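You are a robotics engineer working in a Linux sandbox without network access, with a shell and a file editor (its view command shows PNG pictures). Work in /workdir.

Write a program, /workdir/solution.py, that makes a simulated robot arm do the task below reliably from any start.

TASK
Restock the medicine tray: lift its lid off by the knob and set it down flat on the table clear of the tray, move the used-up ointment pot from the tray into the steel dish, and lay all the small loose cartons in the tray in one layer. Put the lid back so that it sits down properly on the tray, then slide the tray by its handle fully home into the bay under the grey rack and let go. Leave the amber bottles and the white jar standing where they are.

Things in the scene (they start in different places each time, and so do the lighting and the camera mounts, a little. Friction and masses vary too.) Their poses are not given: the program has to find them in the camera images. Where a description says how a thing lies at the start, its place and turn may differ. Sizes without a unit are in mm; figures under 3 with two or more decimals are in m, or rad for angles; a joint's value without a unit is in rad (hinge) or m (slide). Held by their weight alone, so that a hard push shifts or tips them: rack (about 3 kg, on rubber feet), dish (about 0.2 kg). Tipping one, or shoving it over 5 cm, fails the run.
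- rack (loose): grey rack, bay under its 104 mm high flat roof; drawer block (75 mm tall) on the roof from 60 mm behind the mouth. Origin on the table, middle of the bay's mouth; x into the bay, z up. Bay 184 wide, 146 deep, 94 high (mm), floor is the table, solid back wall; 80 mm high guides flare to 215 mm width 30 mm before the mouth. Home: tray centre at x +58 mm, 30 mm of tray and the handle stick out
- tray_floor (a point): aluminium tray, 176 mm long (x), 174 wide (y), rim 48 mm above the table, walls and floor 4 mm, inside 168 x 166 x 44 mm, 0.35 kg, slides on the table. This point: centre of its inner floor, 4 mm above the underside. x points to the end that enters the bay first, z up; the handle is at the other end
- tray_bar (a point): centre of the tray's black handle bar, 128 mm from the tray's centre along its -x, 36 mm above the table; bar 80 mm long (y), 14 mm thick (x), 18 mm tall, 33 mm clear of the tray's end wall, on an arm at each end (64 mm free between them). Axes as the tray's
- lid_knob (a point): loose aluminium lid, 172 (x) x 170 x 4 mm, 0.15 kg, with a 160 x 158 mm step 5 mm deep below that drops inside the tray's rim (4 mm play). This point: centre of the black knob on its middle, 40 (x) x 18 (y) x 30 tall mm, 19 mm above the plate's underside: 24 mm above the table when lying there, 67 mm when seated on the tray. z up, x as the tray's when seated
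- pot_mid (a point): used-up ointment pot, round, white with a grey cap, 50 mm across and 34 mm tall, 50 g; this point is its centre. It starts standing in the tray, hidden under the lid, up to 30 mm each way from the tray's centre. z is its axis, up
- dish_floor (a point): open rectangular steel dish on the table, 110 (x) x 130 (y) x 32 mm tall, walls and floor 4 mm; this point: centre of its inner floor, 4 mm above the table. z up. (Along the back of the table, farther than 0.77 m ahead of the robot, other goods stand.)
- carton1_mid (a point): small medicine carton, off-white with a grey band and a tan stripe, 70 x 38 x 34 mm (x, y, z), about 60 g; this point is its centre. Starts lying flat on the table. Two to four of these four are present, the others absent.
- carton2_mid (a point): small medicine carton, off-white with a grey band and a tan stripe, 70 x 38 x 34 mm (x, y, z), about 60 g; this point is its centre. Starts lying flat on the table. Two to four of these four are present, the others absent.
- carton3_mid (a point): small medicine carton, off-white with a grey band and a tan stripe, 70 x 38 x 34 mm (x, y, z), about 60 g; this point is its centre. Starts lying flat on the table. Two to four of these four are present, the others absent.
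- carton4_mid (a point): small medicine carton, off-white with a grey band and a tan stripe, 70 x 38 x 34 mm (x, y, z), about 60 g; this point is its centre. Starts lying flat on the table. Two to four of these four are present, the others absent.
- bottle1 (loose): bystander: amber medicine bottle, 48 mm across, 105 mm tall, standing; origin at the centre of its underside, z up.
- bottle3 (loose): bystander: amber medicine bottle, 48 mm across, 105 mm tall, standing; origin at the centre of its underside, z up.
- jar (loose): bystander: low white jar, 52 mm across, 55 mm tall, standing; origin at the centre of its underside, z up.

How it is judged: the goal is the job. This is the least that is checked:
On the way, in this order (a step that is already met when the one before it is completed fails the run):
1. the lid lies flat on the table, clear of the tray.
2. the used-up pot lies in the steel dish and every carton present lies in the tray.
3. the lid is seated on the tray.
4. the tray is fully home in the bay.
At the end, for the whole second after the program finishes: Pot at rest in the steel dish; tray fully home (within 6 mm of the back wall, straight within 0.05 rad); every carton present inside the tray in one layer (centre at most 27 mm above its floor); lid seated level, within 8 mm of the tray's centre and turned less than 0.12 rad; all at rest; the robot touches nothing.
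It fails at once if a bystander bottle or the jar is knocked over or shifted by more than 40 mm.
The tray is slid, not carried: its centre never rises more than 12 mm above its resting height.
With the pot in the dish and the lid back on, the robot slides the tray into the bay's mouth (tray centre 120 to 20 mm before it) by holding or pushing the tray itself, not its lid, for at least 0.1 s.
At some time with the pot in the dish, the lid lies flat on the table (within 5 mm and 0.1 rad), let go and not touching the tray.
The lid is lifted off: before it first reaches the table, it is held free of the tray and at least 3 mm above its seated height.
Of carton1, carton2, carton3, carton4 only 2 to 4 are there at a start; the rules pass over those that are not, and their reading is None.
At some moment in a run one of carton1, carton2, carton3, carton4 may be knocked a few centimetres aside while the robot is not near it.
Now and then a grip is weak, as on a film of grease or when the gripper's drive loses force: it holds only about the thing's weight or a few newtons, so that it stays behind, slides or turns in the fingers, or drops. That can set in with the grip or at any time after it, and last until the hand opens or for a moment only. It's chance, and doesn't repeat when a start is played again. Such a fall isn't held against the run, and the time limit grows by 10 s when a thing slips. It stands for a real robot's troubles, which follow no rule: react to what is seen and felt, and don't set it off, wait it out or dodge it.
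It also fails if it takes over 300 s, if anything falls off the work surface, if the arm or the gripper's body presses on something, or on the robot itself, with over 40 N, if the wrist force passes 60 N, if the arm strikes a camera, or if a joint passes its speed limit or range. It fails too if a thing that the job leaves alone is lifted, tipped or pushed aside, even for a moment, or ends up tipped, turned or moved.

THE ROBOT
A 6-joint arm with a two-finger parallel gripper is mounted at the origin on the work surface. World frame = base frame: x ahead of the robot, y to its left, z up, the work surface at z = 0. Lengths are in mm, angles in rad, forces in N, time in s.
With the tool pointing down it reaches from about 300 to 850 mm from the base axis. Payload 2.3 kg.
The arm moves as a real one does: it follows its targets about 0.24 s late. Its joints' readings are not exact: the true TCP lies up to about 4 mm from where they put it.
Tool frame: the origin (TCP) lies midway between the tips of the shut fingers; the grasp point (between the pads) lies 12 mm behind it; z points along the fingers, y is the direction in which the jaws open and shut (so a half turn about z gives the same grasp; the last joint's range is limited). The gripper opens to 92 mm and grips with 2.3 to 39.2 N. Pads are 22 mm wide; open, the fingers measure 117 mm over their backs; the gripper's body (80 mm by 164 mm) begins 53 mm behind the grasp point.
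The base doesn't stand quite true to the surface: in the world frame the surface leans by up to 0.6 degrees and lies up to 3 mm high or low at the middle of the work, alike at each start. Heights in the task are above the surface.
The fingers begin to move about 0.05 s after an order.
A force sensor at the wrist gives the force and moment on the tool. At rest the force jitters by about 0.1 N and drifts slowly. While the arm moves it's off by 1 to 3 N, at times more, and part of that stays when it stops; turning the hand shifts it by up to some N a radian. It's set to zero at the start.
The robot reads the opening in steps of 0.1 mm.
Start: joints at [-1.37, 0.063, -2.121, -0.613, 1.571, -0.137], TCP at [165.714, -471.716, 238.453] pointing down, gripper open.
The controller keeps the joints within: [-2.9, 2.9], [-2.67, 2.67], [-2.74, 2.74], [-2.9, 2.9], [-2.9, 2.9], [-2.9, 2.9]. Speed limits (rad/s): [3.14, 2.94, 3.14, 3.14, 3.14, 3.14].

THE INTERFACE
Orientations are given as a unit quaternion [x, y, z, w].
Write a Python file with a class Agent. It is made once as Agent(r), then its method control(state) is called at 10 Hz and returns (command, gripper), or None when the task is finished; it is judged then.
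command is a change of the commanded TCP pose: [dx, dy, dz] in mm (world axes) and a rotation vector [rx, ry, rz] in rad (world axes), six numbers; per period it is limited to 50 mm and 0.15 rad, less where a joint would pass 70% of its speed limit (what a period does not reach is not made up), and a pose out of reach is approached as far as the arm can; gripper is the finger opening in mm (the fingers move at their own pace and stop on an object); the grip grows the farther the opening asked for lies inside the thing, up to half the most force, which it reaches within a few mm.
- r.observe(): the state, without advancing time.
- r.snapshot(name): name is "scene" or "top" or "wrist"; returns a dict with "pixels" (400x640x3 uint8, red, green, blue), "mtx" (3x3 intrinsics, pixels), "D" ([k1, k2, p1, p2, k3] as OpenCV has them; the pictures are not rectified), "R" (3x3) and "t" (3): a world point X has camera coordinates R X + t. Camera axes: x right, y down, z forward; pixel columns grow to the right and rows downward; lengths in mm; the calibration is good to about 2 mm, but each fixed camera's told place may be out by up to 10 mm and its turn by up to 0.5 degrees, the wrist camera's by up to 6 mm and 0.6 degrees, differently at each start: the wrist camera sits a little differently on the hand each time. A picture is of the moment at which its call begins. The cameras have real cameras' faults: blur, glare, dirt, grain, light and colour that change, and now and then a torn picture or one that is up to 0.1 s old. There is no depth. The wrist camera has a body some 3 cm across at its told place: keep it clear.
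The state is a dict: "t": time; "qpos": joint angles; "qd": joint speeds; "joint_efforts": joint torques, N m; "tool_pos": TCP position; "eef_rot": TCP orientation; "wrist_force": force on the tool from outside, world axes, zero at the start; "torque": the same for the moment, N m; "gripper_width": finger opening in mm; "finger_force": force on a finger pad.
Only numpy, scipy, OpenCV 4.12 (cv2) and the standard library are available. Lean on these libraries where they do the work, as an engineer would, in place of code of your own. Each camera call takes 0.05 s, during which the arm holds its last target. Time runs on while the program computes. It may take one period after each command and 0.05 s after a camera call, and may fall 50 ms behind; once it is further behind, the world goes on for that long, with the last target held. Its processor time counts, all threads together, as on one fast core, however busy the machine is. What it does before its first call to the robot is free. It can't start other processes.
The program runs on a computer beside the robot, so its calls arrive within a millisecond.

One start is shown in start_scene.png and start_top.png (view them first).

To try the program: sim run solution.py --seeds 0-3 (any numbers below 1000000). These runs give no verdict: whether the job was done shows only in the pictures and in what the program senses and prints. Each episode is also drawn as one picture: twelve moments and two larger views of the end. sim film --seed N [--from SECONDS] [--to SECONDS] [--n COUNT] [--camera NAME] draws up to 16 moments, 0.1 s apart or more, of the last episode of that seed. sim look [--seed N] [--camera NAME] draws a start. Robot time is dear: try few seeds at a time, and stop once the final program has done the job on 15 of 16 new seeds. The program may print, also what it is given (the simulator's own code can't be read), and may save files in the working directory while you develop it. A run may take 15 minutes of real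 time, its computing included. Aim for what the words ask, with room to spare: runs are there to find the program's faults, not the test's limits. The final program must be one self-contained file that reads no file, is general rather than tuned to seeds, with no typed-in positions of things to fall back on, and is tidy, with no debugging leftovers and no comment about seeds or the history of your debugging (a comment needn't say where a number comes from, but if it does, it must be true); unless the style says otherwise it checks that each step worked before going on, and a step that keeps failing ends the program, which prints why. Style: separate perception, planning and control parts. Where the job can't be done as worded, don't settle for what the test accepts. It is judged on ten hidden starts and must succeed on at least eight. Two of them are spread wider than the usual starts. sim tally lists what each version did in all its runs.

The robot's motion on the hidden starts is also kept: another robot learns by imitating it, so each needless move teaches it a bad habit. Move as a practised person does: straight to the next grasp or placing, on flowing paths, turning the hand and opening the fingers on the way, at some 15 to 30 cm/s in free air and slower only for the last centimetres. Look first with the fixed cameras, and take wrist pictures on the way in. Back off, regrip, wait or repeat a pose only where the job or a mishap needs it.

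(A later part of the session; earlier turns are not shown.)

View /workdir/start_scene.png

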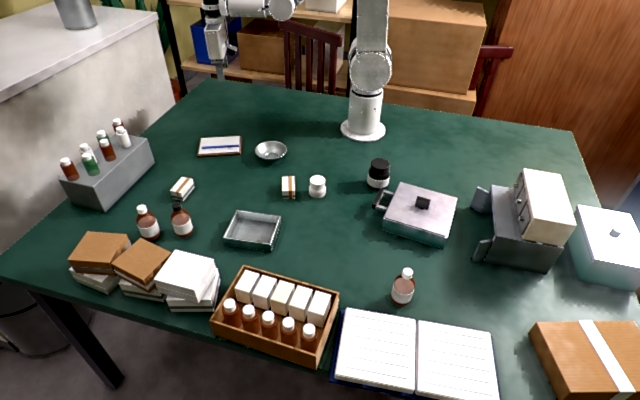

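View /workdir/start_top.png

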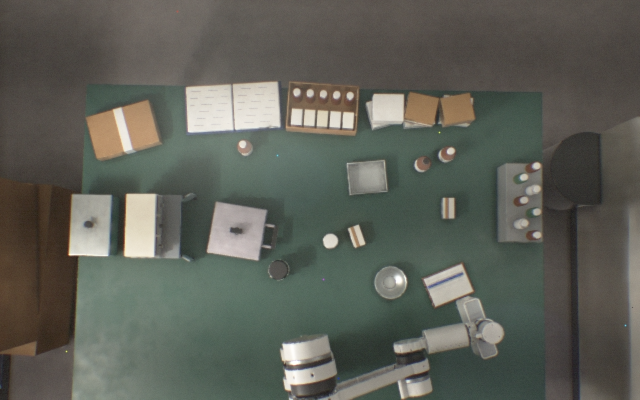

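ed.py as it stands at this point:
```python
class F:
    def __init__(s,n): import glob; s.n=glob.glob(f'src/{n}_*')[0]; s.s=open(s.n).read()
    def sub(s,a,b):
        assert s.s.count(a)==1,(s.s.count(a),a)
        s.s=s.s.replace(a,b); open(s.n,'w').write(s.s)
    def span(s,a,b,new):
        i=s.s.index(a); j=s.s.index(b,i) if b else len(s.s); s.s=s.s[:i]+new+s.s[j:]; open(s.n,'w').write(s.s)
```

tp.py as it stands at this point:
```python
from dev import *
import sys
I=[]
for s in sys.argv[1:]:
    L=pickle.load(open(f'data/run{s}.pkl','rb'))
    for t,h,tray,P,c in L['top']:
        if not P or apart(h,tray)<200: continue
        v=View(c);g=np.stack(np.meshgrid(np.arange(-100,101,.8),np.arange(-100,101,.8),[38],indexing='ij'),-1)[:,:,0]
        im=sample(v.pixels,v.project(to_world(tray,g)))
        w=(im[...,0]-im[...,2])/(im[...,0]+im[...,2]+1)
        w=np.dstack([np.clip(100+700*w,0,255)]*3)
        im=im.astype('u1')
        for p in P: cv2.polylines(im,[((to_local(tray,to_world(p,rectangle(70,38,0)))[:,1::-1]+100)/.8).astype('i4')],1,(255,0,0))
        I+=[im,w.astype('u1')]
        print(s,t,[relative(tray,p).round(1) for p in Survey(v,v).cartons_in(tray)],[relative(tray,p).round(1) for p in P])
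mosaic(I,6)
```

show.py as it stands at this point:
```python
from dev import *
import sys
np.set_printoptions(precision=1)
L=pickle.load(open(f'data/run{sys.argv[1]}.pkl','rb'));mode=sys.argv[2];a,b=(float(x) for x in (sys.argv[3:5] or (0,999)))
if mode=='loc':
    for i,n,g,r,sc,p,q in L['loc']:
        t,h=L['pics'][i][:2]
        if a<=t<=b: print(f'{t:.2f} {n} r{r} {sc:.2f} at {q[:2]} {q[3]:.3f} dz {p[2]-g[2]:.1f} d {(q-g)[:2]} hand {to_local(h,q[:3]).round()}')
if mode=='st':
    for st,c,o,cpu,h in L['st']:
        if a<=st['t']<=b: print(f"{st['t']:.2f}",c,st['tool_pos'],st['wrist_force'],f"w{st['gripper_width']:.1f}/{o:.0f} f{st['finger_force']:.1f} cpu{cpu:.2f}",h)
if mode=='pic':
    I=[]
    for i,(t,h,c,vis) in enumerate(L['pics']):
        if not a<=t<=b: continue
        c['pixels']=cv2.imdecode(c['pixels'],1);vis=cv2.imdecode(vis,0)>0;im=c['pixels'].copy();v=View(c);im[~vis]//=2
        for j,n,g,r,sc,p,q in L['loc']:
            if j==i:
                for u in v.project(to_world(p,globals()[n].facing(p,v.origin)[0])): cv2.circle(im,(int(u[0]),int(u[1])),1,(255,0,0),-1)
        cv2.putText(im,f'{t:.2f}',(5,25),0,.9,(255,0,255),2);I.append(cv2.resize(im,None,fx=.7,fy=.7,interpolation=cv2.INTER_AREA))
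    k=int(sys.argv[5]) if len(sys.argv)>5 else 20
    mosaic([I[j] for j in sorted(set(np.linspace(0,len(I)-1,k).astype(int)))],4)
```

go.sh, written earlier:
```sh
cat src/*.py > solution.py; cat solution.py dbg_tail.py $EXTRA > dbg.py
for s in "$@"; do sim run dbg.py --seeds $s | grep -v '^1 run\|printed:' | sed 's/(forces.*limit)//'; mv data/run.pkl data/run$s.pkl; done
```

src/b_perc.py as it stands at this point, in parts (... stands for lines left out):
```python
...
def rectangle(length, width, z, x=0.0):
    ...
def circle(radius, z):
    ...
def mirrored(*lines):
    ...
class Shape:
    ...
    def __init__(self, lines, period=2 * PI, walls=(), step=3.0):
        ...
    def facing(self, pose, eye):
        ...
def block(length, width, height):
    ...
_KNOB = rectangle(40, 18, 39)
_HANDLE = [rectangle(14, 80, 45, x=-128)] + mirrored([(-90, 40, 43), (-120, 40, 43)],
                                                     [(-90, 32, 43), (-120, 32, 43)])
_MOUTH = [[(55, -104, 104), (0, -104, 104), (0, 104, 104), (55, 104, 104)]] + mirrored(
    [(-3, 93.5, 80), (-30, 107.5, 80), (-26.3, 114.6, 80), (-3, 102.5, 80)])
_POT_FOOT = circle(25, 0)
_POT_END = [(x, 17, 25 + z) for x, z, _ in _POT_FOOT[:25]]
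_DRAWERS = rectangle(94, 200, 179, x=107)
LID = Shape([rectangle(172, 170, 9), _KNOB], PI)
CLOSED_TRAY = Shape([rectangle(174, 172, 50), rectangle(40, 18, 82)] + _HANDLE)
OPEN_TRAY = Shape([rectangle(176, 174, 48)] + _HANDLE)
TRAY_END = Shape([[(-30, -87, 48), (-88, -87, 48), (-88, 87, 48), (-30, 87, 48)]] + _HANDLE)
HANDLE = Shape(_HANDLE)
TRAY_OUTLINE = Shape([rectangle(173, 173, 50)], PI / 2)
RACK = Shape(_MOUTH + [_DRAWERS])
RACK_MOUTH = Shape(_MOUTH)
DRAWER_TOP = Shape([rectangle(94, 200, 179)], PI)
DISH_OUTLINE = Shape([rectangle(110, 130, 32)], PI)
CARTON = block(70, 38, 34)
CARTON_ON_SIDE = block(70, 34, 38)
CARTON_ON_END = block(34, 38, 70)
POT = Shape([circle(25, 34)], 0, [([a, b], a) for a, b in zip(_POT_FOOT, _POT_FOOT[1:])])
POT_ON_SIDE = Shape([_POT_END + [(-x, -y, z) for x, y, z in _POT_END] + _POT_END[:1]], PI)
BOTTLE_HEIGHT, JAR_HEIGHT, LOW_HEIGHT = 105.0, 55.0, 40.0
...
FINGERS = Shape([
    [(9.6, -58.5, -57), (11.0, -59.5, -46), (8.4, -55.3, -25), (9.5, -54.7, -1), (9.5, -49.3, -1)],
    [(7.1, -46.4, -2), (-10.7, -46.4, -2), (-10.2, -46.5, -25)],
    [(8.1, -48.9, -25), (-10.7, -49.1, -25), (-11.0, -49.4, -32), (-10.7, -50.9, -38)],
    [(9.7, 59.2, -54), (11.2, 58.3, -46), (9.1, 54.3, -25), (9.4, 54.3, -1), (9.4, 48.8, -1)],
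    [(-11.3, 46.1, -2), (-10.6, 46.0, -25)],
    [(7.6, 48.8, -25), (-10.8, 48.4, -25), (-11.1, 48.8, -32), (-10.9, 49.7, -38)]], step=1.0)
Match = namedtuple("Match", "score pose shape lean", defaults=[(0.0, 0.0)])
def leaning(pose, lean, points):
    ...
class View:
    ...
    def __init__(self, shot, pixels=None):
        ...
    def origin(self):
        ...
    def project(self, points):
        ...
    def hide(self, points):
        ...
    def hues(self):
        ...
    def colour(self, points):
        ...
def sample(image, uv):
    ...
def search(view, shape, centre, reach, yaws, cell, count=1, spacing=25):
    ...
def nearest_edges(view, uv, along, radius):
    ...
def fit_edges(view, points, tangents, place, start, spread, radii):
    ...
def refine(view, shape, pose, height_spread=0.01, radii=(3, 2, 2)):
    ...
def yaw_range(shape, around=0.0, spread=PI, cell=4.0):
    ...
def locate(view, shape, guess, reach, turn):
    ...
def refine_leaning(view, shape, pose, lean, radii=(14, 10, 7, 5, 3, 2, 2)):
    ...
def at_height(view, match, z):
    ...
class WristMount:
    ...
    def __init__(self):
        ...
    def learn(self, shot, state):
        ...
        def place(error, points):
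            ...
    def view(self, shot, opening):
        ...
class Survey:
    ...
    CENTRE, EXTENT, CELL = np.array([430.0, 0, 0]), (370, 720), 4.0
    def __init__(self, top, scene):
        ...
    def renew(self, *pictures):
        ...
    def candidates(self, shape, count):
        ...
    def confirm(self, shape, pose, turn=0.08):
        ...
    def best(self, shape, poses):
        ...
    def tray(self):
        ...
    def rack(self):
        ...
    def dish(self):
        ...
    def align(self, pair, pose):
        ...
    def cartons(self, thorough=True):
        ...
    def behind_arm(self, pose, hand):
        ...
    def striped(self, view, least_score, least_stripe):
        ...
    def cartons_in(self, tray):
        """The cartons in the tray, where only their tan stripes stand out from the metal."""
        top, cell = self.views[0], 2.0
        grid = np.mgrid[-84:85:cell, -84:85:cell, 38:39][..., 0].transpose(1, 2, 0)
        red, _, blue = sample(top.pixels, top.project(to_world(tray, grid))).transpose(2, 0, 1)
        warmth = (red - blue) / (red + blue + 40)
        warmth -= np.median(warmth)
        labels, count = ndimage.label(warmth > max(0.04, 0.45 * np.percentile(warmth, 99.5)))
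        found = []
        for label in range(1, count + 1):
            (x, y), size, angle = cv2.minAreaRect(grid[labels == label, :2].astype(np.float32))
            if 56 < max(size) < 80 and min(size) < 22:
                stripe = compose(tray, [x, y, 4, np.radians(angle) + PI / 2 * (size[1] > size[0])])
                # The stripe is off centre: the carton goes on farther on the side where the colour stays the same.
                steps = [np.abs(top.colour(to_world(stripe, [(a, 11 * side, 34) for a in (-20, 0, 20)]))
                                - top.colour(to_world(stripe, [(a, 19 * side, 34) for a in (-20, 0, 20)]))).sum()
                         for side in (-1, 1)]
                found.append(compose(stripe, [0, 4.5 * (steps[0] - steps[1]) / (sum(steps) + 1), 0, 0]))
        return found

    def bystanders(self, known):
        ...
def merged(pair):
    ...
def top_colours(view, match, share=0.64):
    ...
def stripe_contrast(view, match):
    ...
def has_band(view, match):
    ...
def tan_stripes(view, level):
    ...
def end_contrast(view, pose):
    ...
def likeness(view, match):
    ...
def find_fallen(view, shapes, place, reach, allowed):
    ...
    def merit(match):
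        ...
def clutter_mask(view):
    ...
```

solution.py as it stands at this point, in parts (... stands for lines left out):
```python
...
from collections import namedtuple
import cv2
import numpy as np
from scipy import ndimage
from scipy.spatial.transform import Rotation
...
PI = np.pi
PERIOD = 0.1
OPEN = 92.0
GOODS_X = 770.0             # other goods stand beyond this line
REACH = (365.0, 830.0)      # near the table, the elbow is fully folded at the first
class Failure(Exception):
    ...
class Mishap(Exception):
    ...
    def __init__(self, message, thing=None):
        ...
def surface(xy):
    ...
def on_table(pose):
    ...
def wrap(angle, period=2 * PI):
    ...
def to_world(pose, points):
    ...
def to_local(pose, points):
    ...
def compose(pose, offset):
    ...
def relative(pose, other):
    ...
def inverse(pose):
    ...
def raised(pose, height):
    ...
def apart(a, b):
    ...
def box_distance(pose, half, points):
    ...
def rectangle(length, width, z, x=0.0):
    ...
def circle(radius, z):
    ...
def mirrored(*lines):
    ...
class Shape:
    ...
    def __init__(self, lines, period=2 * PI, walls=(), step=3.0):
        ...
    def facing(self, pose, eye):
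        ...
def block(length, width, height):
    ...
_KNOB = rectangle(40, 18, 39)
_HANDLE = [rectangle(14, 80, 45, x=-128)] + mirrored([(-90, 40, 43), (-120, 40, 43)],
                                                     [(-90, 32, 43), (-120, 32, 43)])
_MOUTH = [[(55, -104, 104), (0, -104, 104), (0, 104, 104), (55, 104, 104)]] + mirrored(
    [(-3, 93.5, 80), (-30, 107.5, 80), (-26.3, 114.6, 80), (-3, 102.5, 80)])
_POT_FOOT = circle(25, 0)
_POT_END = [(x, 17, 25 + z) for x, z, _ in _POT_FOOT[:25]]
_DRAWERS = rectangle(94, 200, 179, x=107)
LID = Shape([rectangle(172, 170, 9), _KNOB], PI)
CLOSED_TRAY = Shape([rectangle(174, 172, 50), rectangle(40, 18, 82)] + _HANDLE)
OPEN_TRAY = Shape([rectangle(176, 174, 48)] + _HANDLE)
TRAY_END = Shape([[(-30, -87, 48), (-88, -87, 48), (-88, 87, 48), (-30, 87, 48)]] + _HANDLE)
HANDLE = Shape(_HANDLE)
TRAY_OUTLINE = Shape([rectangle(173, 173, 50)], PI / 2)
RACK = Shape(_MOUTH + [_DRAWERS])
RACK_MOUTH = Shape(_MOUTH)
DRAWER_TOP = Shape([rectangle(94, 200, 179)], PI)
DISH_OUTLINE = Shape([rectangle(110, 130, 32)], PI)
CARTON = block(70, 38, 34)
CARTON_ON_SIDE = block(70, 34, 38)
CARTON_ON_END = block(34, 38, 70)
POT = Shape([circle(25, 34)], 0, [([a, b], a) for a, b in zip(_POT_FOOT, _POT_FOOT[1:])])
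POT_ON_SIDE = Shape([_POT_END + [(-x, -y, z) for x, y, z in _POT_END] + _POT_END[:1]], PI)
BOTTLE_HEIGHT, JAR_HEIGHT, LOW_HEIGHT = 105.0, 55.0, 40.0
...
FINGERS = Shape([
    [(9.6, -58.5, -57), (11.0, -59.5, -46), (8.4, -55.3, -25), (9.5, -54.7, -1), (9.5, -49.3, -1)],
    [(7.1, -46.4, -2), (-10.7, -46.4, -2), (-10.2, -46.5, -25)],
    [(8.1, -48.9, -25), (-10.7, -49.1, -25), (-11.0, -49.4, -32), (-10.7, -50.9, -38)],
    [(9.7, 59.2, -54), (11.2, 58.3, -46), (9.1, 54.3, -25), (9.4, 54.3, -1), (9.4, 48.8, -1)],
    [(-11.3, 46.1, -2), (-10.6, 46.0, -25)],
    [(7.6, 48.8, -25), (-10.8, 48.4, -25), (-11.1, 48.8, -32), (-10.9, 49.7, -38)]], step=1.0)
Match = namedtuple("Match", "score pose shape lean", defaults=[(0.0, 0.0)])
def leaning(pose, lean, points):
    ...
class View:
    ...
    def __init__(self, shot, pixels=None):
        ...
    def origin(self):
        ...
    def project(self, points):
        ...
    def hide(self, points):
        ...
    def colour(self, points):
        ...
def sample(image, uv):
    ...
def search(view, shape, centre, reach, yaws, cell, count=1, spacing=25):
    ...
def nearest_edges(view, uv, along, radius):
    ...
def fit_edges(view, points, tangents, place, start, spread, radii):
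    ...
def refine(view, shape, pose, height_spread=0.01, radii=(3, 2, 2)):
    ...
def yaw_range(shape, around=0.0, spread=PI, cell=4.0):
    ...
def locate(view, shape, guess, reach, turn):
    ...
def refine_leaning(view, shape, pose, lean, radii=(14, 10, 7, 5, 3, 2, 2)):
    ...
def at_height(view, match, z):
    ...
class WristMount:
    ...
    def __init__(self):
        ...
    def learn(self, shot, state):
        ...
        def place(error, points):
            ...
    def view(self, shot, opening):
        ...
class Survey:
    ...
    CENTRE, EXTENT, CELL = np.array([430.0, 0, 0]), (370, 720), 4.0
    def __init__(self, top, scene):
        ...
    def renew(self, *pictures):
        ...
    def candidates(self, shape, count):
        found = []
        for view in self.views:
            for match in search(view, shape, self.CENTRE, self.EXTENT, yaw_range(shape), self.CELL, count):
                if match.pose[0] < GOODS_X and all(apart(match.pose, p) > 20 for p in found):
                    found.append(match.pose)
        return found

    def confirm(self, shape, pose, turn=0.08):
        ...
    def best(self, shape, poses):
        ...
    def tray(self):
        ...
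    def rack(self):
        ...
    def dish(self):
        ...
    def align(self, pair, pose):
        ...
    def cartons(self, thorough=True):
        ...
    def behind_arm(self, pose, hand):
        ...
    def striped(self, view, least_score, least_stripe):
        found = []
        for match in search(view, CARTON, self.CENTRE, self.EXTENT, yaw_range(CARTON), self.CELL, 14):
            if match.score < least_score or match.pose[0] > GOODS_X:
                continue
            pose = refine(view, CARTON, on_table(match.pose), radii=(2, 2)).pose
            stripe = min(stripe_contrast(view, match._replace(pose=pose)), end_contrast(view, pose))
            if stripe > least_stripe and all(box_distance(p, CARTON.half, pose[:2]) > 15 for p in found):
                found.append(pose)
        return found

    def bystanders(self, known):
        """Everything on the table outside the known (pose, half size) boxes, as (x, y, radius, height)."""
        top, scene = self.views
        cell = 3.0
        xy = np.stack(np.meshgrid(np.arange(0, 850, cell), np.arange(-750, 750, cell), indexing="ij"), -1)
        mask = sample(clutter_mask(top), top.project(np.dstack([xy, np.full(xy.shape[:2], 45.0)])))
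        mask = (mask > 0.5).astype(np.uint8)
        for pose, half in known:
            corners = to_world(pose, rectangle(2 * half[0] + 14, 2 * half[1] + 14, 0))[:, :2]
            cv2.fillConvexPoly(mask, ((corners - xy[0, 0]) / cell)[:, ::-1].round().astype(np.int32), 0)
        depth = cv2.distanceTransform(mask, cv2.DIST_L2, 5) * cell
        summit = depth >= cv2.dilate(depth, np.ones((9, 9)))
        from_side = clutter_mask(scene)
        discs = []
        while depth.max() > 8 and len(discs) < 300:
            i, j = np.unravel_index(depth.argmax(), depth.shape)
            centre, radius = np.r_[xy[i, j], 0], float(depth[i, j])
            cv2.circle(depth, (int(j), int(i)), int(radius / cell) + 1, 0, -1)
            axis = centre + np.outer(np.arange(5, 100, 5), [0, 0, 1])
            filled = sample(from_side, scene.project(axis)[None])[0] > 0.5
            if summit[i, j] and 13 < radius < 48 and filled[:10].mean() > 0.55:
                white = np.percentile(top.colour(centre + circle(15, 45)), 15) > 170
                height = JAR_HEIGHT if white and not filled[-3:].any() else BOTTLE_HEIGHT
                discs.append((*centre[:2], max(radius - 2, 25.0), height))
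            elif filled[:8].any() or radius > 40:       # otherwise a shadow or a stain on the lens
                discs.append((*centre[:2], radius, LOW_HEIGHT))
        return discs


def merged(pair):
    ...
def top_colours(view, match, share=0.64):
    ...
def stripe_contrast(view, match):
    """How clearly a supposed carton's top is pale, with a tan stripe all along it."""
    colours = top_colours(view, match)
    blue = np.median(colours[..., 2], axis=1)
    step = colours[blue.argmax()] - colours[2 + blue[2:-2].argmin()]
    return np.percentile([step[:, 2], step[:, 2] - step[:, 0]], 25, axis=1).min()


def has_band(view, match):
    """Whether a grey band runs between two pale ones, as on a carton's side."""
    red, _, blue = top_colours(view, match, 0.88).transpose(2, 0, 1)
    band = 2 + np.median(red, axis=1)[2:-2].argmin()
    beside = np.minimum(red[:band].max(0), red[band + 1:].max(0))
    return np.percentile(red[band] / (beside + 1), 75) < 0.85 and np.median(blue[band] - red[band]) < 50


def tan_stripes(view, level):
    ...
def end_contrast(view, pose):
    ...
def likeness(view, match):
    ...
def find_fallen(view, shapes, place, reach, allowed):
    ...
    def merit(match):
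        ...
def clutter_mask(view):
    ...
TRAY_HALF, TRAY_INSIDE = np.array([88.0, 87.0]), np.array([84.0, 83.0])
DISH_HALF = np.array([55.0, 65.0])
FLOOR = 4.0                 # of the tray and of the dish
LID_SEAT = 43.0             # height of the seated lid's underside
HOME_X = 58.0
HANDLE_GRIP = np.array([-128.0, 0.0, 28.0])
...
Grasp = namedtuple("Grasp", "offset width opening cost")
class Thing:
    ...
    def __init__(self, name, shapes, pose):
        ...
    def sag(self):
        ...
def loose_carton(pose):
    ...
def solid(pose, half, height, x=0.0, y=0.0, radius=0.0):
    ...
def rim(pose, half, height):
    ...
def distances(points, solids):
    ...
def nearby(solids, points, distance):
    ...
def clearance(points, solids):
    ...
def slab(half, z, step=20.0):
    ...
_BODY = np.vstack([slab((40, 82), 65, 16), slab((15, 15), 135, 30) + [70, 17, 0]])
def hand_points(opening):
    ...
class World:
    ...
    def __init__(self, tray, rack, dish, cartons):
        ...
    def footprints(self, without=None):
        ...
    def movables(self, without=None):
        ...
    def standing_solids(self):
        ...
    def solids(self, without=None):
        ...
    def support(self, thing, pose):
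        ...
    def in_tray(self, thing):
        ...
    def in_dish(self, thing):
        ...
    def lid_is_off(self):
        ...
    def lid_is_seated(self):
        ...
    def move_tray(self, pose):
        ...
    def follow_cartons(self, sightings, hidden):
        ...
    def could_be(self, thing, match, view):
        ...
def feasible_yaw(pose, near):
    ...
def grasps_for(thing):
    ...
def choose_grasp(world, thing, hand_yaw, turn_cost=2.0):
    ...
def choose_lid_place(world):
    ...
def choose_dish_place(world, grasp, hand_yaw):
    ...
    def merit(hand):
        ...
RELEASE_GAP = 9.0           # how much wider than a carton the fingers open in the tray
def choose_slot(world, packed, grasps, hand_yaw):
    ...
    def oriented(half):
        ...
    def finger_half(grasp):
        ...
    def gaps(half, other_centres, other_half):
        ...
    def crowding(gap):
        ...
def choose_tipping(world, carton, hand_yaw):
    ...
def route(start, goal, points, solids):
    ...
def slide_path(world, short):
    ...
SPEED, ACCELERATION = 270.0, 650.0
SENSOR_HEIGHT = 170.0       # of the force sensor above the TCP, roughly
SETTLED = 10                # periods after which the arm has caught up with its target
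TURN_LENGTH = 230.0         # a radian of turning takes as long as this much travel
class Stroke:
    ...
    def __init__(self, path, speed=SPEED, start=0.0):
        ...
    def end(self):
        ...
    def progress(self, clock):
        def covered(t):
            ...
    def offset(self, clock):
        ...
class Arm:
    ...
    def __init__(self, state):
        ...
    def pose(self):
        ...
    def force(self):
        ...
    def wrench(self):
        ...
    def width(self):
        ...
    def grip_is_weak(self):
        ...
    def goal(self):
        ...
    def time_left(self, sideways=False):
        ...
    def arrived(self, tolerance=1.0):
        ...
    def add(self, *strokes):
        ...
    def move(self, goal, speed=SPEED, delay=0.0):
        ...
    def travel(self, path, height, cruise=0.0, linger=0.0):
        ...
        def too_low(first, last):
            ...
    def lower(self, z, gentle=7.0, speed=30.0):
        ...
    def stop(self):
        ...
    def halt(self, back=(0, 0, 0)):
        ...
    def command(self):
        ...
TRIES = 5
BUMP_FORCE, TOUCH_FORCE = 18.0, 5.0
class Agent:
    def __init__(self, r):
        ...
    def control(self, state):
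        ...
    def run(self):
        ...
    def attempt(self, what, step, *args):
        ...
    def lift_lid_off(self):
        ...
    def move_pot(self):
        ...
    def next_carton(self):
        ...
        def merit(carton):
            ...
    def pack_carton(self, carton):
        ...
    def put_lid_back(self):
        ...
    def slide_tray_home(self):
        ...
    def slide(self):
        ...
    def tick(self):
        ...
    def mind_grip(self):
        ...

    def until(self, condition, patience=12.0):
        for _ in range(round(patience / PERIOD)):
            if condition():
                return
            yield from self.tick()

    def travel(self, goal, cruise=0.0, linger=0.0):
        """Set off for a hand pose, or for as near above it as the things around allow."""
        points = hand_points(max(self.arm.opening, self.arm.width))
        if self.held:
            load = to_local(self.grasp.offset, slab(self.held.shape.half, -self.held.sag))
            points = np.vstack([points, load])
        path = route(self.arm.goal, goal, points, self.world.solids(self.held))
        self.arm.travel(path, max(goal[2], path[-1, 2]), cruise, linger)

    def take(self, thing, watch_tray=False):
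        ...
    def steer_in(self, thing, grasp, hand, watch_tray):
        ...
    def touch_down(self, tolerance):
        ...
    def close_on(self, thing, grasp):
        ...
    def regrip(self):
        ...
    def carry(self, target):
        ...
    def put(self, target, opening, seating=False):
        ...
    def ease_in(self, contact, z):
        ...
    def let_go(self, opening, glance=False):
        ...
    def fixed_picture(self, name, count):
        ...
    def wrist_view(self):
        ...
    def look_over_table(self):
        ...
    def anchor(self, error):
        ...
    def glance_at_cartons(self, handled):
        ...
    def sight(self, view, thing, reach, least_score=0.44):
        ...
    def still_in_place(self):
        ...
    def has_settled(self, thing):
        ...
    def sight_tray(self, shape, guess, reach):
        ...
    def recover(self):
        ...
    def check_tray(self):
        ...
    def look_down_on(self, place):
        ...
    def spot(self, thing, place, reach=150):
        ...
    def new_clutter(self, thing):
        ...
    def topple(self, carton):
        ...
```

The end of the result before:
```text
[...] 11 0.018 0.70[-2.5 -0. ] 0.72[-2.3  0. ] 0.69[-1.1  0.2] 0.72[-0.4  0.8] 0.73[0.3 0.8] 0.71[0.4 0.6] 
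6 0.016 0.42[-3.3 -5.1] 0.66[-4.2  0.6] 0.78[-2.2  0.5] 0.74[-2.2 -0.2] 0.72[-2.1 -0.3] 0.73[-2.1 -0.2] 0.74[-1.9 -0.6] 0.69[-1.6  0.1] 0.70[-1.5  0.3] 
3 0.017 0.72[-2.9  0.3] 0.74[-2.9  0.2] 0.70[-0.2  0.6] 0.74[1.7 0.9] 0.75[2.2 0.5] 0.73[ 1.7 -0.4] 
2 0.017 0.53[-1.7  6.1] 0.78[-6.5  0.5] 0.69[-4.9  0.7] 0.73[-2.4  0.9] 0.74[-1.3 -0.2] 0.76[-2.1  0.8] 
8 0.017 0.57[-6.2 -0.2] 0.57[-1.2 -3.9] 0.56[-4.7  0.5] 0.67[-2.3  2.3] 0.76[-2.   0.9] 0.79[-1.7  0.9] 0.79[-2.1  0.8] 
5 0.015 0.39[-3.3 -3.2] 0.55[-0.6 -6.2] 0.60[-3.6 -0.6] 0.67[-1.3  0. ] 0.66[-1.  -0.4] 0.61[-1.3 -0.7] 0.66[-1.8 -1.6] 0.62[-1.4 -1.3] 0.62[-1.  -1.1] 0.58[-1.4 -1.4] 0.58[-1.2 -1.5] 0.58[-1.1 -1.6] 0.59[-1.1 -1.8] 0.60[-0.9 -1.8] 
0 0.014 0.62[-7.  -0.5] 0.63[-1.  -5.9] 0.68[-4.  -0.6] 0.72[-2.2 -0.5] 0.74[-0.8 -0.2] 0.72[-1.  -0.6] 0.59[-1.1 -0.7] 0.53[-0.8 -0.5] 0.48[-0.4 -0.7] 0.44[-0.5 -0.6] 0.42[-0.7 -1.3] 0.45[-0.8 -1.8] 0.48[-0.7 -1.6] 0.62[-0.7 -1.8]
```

```bash
cd /workdir && python3 - <<'E'
from ed import F
f=F('b')
f.sub("""        warmth = (red - blue) / (red + blue + 40)
        warmth -= np.median(warmth)
        labels, count = ndimage.label(warmth > max(0.04, 0.45 * np.percentile(warmth, 99.5)))
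""","""        warmth = cv2.GaussianBlur((red - blue) / (red + blue + 150), (0, 0), 1.2)
        warmth -= np.median(warmth)
        labels, count = ndimage.label(warmth > max(0.025, 0.55 * np.percentile(warmth, 99.5)))
""")
f.sub("if 56 < max(size) < 80","if 54 < max(size) < 80")
E
python3 tp.py 3002 3006; sh go.sh 3006
```

```text
3002 27.5083 [array([-30. , -33.1,   4. ,   1.6])] [array([-30.2, -30.5,   4. ,  -1.5])]
3006 26.2417 [array([-61.7, -16. ,   4. ,   1.6])] [array([-36.1,  34.3,   4. ,  -1.6])]
3006 27.0917 [array([-62.7, -16. ,   4. ,   1.6])] [array([-36.1,  34.3,   4. ,  -1.6])]
3006 35.9917 [array([-61.5, -16. ,   4. ,   1.6]), array([37. , 32.1,  4. , -3.1])] [array([-36.1,  34.3,   4. ,  -1.6]), array([36.7, 35.7,  4. , -3.1])]
3006 45.2417 [array([-61.9, -16. ,   4. ,   1.6]), array([37. , 32.4,  4. , -3.1]), array([ 34.8, -40. ,   4. ,   1.6])] [array([-36.1,  34.3,   4. ,  -1.6]), array([36.7, 35.7,  4. , -3.1]), array([ 35.9, -37.1,   4. ,  -1.6])]
seed 3006: ran (64.14 s, 0.69 s of it while the program computed)
  peaks : {'wrist_N': 12.31, 'joint_speed': 0.49}
    MOVED False [509.9  183.83   4.3    0.05] [562.28 160.79   4.88   3.21]
    Done: the tray is restocked and home.
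    packed [array([ 18.42, -29.81,  -3.13]), array([-63.02, -15.88,   1.57]), array([41.18, 35.06, -1.57]), array([-18.78,  41.22,  -1.57])] lid [-1.81  0.13 43.    0.  ] tray [56.22 -0.89 -0.45 -0.  ]
seed 3006 drawn, picture: /workdir/pics/film_86_3006.png
```

```bash
cd /workdir && cat > f5.py <<'E'
_cs=choose_slot;_S={}
def choose_slot(w,c,g,y):
    s=_cs(w,c,g,y);print('slot',relative(w.tray.pose,s))
    if not _S:
        _S['s']=s.copy();s[:2]=w.tray.pose[:2]+[4,-3]
    return s
_rv=_A.review_slot
def _r(s,slot):
    if 'd' not in _S: _S['d']=1
    return (yield from _rv(s,slot))
Agent.review_slot=_r
_fo=_A.follow_cartons
def _f5(s,tray_only=False):
    if s.world.packed and 'd' not in _S: s.world.packed[0].pose=_S['s'];return
    _fo(s,tray_only)
Agent.follow_cartons=_f5
_it=is_tight
def is_tight(*a):
    r=_it(*a);print('is_tight',r);return r
E
EXTRA=f5.py sh go.sh 2004; python3 tp.py 2004 3006; python3 show.py 2004 st 26 30; cp $(sim film --seed 2004 --from 27 --to 57 --n 16 --camera wrist| cut -d' ' -f2) c.png
```

View /workdir/c.png

```text
seed 2004: ran (68.61 s, 0.66 s of it while the program computed)
  peaks : {'wrist_N': 11.46, 'joint_speed': 0.36}
    slot [-36.  36.   4.   0.]
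    is_tight False
    slot [42. 36.  4.  0.]
    MOVED False [545.88 127.2    4.86   1.62] [581.25 162.17   4.93   4.77]
    slot [42. 42.  4.  0.]
    is_tight True
    slot [-36.    36.     4.    -3.14]
    is_tight False
    slot [ 36.   -30.     4.    -1.57]
    is_tight False
    MOVED False [ 494.51 -460.21    5.72    0.37] [ 478.98 -489.32    5.97    0.35]
    slot [-36.   -36.     4.    -1.57]
    is_tight False
    Done: the tray is restocked and home.
    packed [array([42.63, 42.94,  0.01]), array([-34.23,  36.93,   3.14]), array([ 37.3 , -29.24,  -1.58]), array([-34.59, -34.71,  -1.58])] lid [ 1.6   0.6  43.   -0.01] tray [54.99 -0.32 -0.44 -0.  ]
seed 2004 drawn, picture: /workdir/pics/film_87_2004.png
2004 39.6583 [] [array([41.2, 42.2,  4. ,  0. ]), array([-35.7,  36.2,   4. ,   3.1])]
2004 48.4083 [array([ 35.6, -29. ,   4. ,   1.6])] [array([41.2, 42.2,  4. ,  0. ]), array([-35.7,  36.2,   4. ,   3.1]), array([ 35.9, -29.9,   4. ,  -1.6])]
3006 26.2917 [array([-62.5, -16. ,   4. ,   1.6])] [array([-35.9,  34.7,   4. ,  -1.6])]
3006 34.8917 [array([-64.1, -16. ,   4. ,   1.6]), array([ 19. , -35. ,   4. ,  -3.1])] [array([ 18.9, -30.1,   4. ,  -3.1]), array([-62.5, -16. ,   4.6,   1.6])]
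3006 44.0917 [array([-63.3, -16.1,   4. ,   1.6]), array([ 18.9, -33.5,   4. ,   0. ]), array([39.7, 32. ,  4. ,  1.6])] [array([ 18.9, -30.1,   4. ,  -3.1]), array([-62.5, -16. ,   4.6,   1.6]), array([41.8, 34.7,  4. , -1.6])]
26.01 [ 392.8 -194.    14.3    1.2] [ 393.4 -194.4   16.1] [-1.3 -0.1  0.1] w47.8/24 f0.0 cpu0.00 None
26.11 [ 392.8 -194.    14.3    1.2] [ 393.3 -194.4   15.6] [-2.1  0.9  4.5] w37.9/24 f19.6 cpu0.00 None
26.21 [ 392.8 -194.    15.8    1.2] [ 393.5 -194.6   15.6] [-2.3  1.   6.9] w37.9/24 f19.6 cpu0.03 carton
26.31 [ 393.  -193.3   25.     1.2] [ 393.6 -194.6   15.6] [-2.5  0.8  7.1] w37.9/24 f19.6 cpu0.00 carton
26.41 [ 395.2 -187.5   43.2    1.2] [ 393.5 -194.6   15.6] [-1.5 -0.3  0.7] w37.9/24 f19.6 cpu0.00 carton
26.51 [ 400.6 -172.8   64.5    1.2] [ 392.8 -194.    17.2] [-1.5  0.6 -1.4] w37.9/24 f19.6 cpu0.00 carton
26.61 [ 409.1 -150.3   80.5    1.3] [ 392.9 -192.3   25.4] [-2.3 -0.1 -1.1] w37.9/24 f19.6 cpu0.00 carton
26.71 [ 418.5 -125.1   87.     1.3] [ 395.9 -186.2   40.7] [-0.9 -1.  -0.2] w37.9/24 f19.6 cpu0.00 carton
26.81 [427.9 -99.8  87.5   1.3] [ 402.4 -174.    59.6] [-1.5 -0.9 -0.8] w37.9/24 f19.6 cpu0.00 carton
26.91 [437.4 -74.5  87.5   1.3] [ 410.7 -155.4   75.5] [-1.6 -0.6 -0.8] w37.9/24 f19.6 cpu0.00 carton
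27.01 [446.8 -49.2  87.5   1.4] [ 418.9 -132.6   84.1] [-1.7  0.9 -0.3] w37.9/24 f19.6 cpu0.00 carton
27.11 [456.3 -23.9  87.5   1.4] [ 427.4 -108.2   87. ] [-2.5 -0.4 -1.2] w37.9/24 f19.6 cpu0.00 carton
27.21 [465.7   1.4  87.5   1.4] [436.2 -83.2  87.7] [-2.2 -0.8 -0.4] w37.9/24 f19.6 cpu0.00 carton
27.31 [475.2  26.7  87.5   1.4] [445.5 -58.2  88.4] [-0.4 -0.7  0. ] w37.9/24 f19.6 cpu0.00 carton
27.41 [475.6  27.9  89.3   1.4] [454.9 -33.   88.7] [ 0.   0.2 -0.5] w37.9/24 f19.6 cpu0.10 carton
27.61 [478.1  35.4  89.3   1.5] [471.1   9.9  89. ] [-1.7  0.9 -0.8] w37.9/24 f19.6 cpu0.00 carton
27.71 [483.8  52.1  89.3   1.5] [473.6  19.4  88.9] [-2.2 -0.  -0.2] w37.9/24 f19.6 cpu0.00 carton
27.81 [491.9  75.8  89.3   1.5] [475.   25.9  89.3] [-2.4 -0.8 -0.3] w37.9/24 f19.6 cpu0.00 carton
27.91 [500.6 101.4  89.3   1.5] [478.4  35.6  89.6] [-1.4 -0.5 -0.3] w37.9/24 f19.6 cpu0.00 carton
28.01 [509.3 127.   89.3   1.5] [484.2  51.1  89.7] [-0.7 -0.2 -0.8] w37.9/24 f19.6 cpu0.00 carton
28.11 [518.  152.5  89.3   1.6] [491.5  71.4  89.6] [-2.3 -0.1 -0. ] w37.9/24 f19.6 cpu0.00 carton
28.21 [526.2 176.7  89.3   1.6] [499.7  94.6  89.6] [-2.4 -1.1 -0.5] w37.9/24 f19.6 cpu0.02 carton
28.36 [532.3 194.4  86.2   1.6] [512.1 129.5  89.8] [-1.7  0.4 -0.7] w37.9/24 f19.6 cpu0.00 carton
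28.46 [535.1 202.8  76.8   1.6] [518.3 149.3  89.5] [-3.  -1.1 -1.2] w37.9/24 f19.6 cpu0.00 carton
28.56 [535.7 204.4  73.2   1.6] [525.1 168.8  89. ] [-0.9 -1.2 -0.6] w37.9/24 f19.6 cpu0.00 carton
28.66 [535.7 204.4  71.    1.6] [531.3 185.2  86.3] [-0.7 -0.4 -0.3] w37.9/24 f19.6 cpu0.00 carton
28.76 [535.7 204.4  62.5   1.6] [533.3 195.2  79.4] [-1.4 -0.3  0.1] w37.9/24 f19.6 cpu0.00 carton
28.86 [535.7 204.4  57.    1.6] [533.4 199.7  73.7] [-1.7  0.  -1.2] w37.9/24 f19.6 cpu0.00 carton
28.96 [535.7 204.4  54.    1.6] [534.7 201.9  70.1] [-1.2 -0.3 -0.5] w37.9/24 f19.6 cpu0.00 carton
29.06 [535.7 204.4  51.    1.6] [535.4 202.9  64.8] [-2.  -1.6 -0.9] w37.9/24 f19.6 cpu0.00 carton
29.16 [535.7 204.4  48.    1.6] [535.2 203.3  59. ] [-1.  -0.7 -0.7] w37.9/24 f19.6 cpu0.00 carton
29.26 [535.7 204.4  45.    1.6] [535.2 203.6  54.9] [-1.2 -0.5 -0.7] w37.9/24 f19.6 cpu0.00 carton
29.36 [535.7 204.4  42.    1.6] [535.6 204.   52.1] [-1.5 -0.2 -0.8] w37.9/24 f19.6 cpu0.00 carton
29.46 [535.7 204.4  39.    1.6] [535.8 204.2  49.3] [-1.2 -0.1 -0.7] w37.9/24 f19.6 cpu0.00 carton
29.56 [535.7 204.4  36.    1.6] [535.8 204.2  46.2] [-1.4  0.2 -0.7] w37.9/24 f19.6 cpu0.00 carton
29.66 [535.7 204.4  33.    1.6] [535.8 204.2  43.1] [-1.3 -0.4 -0.9] w37.9/24 f19.6 cpu0.00 carton
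29.76 [535.7 204.4  30.    1.6] [535.7 204.3  40. ] [-1.  -0.2 -0.9] w37.9/24 f19.6 cpu0.00 carton
29.86 [535.7 204.4  27.    1.6] [535.8 204.3  37. ] [-1.1 -0.2 -0.6] w37.9/24 f19.6 cpu0.00 carton
29.96 [535.7 204.4  24.    1.6] [535.8 204.3  33.9] [-1.6 -0.2 -0.1] w37.9/24 f19.6 cpu0.00 carton
```

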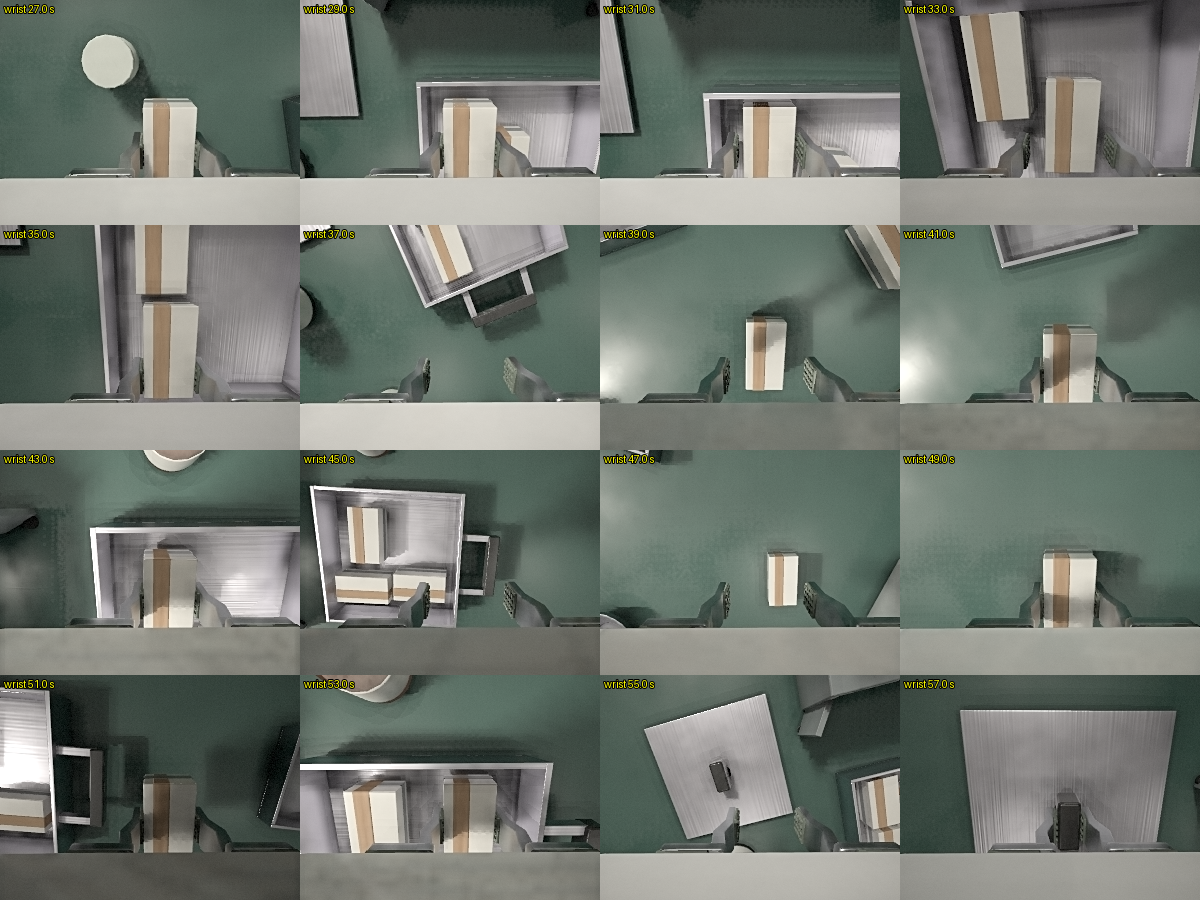

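```bash
cd /workdir && python3 - <<'E'
from ed import F
f=F('b')
s=open('src/b_perc.py').read()
i=s.index("        found = []\n        for label in range(1, count + 1):");j=s.index("    def bystanders(self")
s=s[:i]+'''        patches, found = [grid[labels == k + 1, :2].astype(np.float32) for k in range(count)], []
        while patches:
            points = patches.pop()
            centre, size, angle = cv2.minAreaRect(points)
            stripe = np.r_[centre, 4, np.radians(angle) + PI / 2 * (size[1] > size[0])]
            if max(size) > 120:         # two cartons end to end
                ahead = to_local(stripe, points)[:, 0] > 0
                patches += [points[ahead], points[~ahead]]
            elif 54 < max(size) < 82 and min(size) < 22:
                found.append(carton_under(top, compose(tray, stripe)))
        return found

'''+s[j:]
s=s.replace('''def has_band(''','''def carton_under(view, stripe):
    """A carton's pose from that of its stripe, which is off centre: its pale top goes on farther on one side."""
    def along(y):
        return view.colour(to_world(stripe, [(x, y, 34) for x in (-20, 0, 20)]))

    right, left = (np.abs(along(11 * side) - along(19 * side)).sum() for side in (-1, 1))
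    return compose(stripe, [0, 4.5 * (right - left) / (right + left + 1), 0, 0])


def has_band(''')
open('src/b_perc.py','w').write(s)
E
python3 tp.py 2004 3006 3002; cat src/*.py > solution.py; awk 'length>120' solution.py; grep -n "def travel(self, goal" solution.py; grep -n "self.carry\|choose_slot(\|lay_out(" solution.py
```

```text
2004 39.6583 [array([-33.7,  38.2,   4. ,   0. ]), array([40. , 44.6,  4. , -3.1])] [array([41.2, 42.2,  4. ,  0. ]), array([-35.7,  36.2,   4. ,   3.1])]
2004 48.4083 [array([ 35.6, -29. ,   4. ,   1.6]), array([-34. ,  40.1,   4. ,  -3.1]), array([40. , 44.6,  4. , -3.1])] [array([41.2, 42.2,  4. ,  0. ]), array([-35.7,  36.2,   4. ,   3.1]), array([ 35.9, -29.9,   4. ,  -1.6])]
3006 26.2917 [array([-62.5, -16. ,   4. ,   1.6])] [array([-35.9,  34.7,   4. ,  -1.6])]
3006 34.8917 [array([ 19. , -35. ,   4. ,  -3.1]), array([-64.1, -16. ,   4. ,   1.6])] [array([ 18.9, -30.1,   4. ,  -3.1]), array([-62.5, -16. ,   4.6,   1.6])]
3006 44.0917 [array([39.7, 32. ,  4. ,  1.6]), array([ 18.9, -33.5,   4. ,   0. ]), array([-63.3, -16.1,   4. ,   1.6])] [array([ 18.9, -30.1,   4. ,  -3.1]), array([-62.5, -16. ,   4.6,   1.6]), array([41.8, 34.7,  4. , -1.6])]
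3002 27.5083 [array([-30. , -33.1,   4. ,   1.6])] [array([-30.2, -30.5,   4. ,  -1.5])]
1440:    def travel(self, goal, cruise=0.0, linger=0.0):
950:def lay_out(world, staying, grasps, hand_yaw, leaving=()):
1016:def choose_slot(world, carton, grasp, hand_yaw):
1021:    slot, roomy = lay_out(world, world.packed + astray, grasps, hand_yaw)
1023:        slot, _ = lay_out(world, world.packed, grasps + expected_grasps(world, astray), hand_yaw, astray)
1032:    return not later or lay_out(world, world.packed + [carton], later, hand_yaw)[1]
1332:            yield from self.put(choose_slot(world, carton, self.grasp, self.arm.goal[3]), self.arm.width + RELEASE_GAP)
1576:            slot = choose_slot(world, self.held, self.grasp, arm.goal[3])
```

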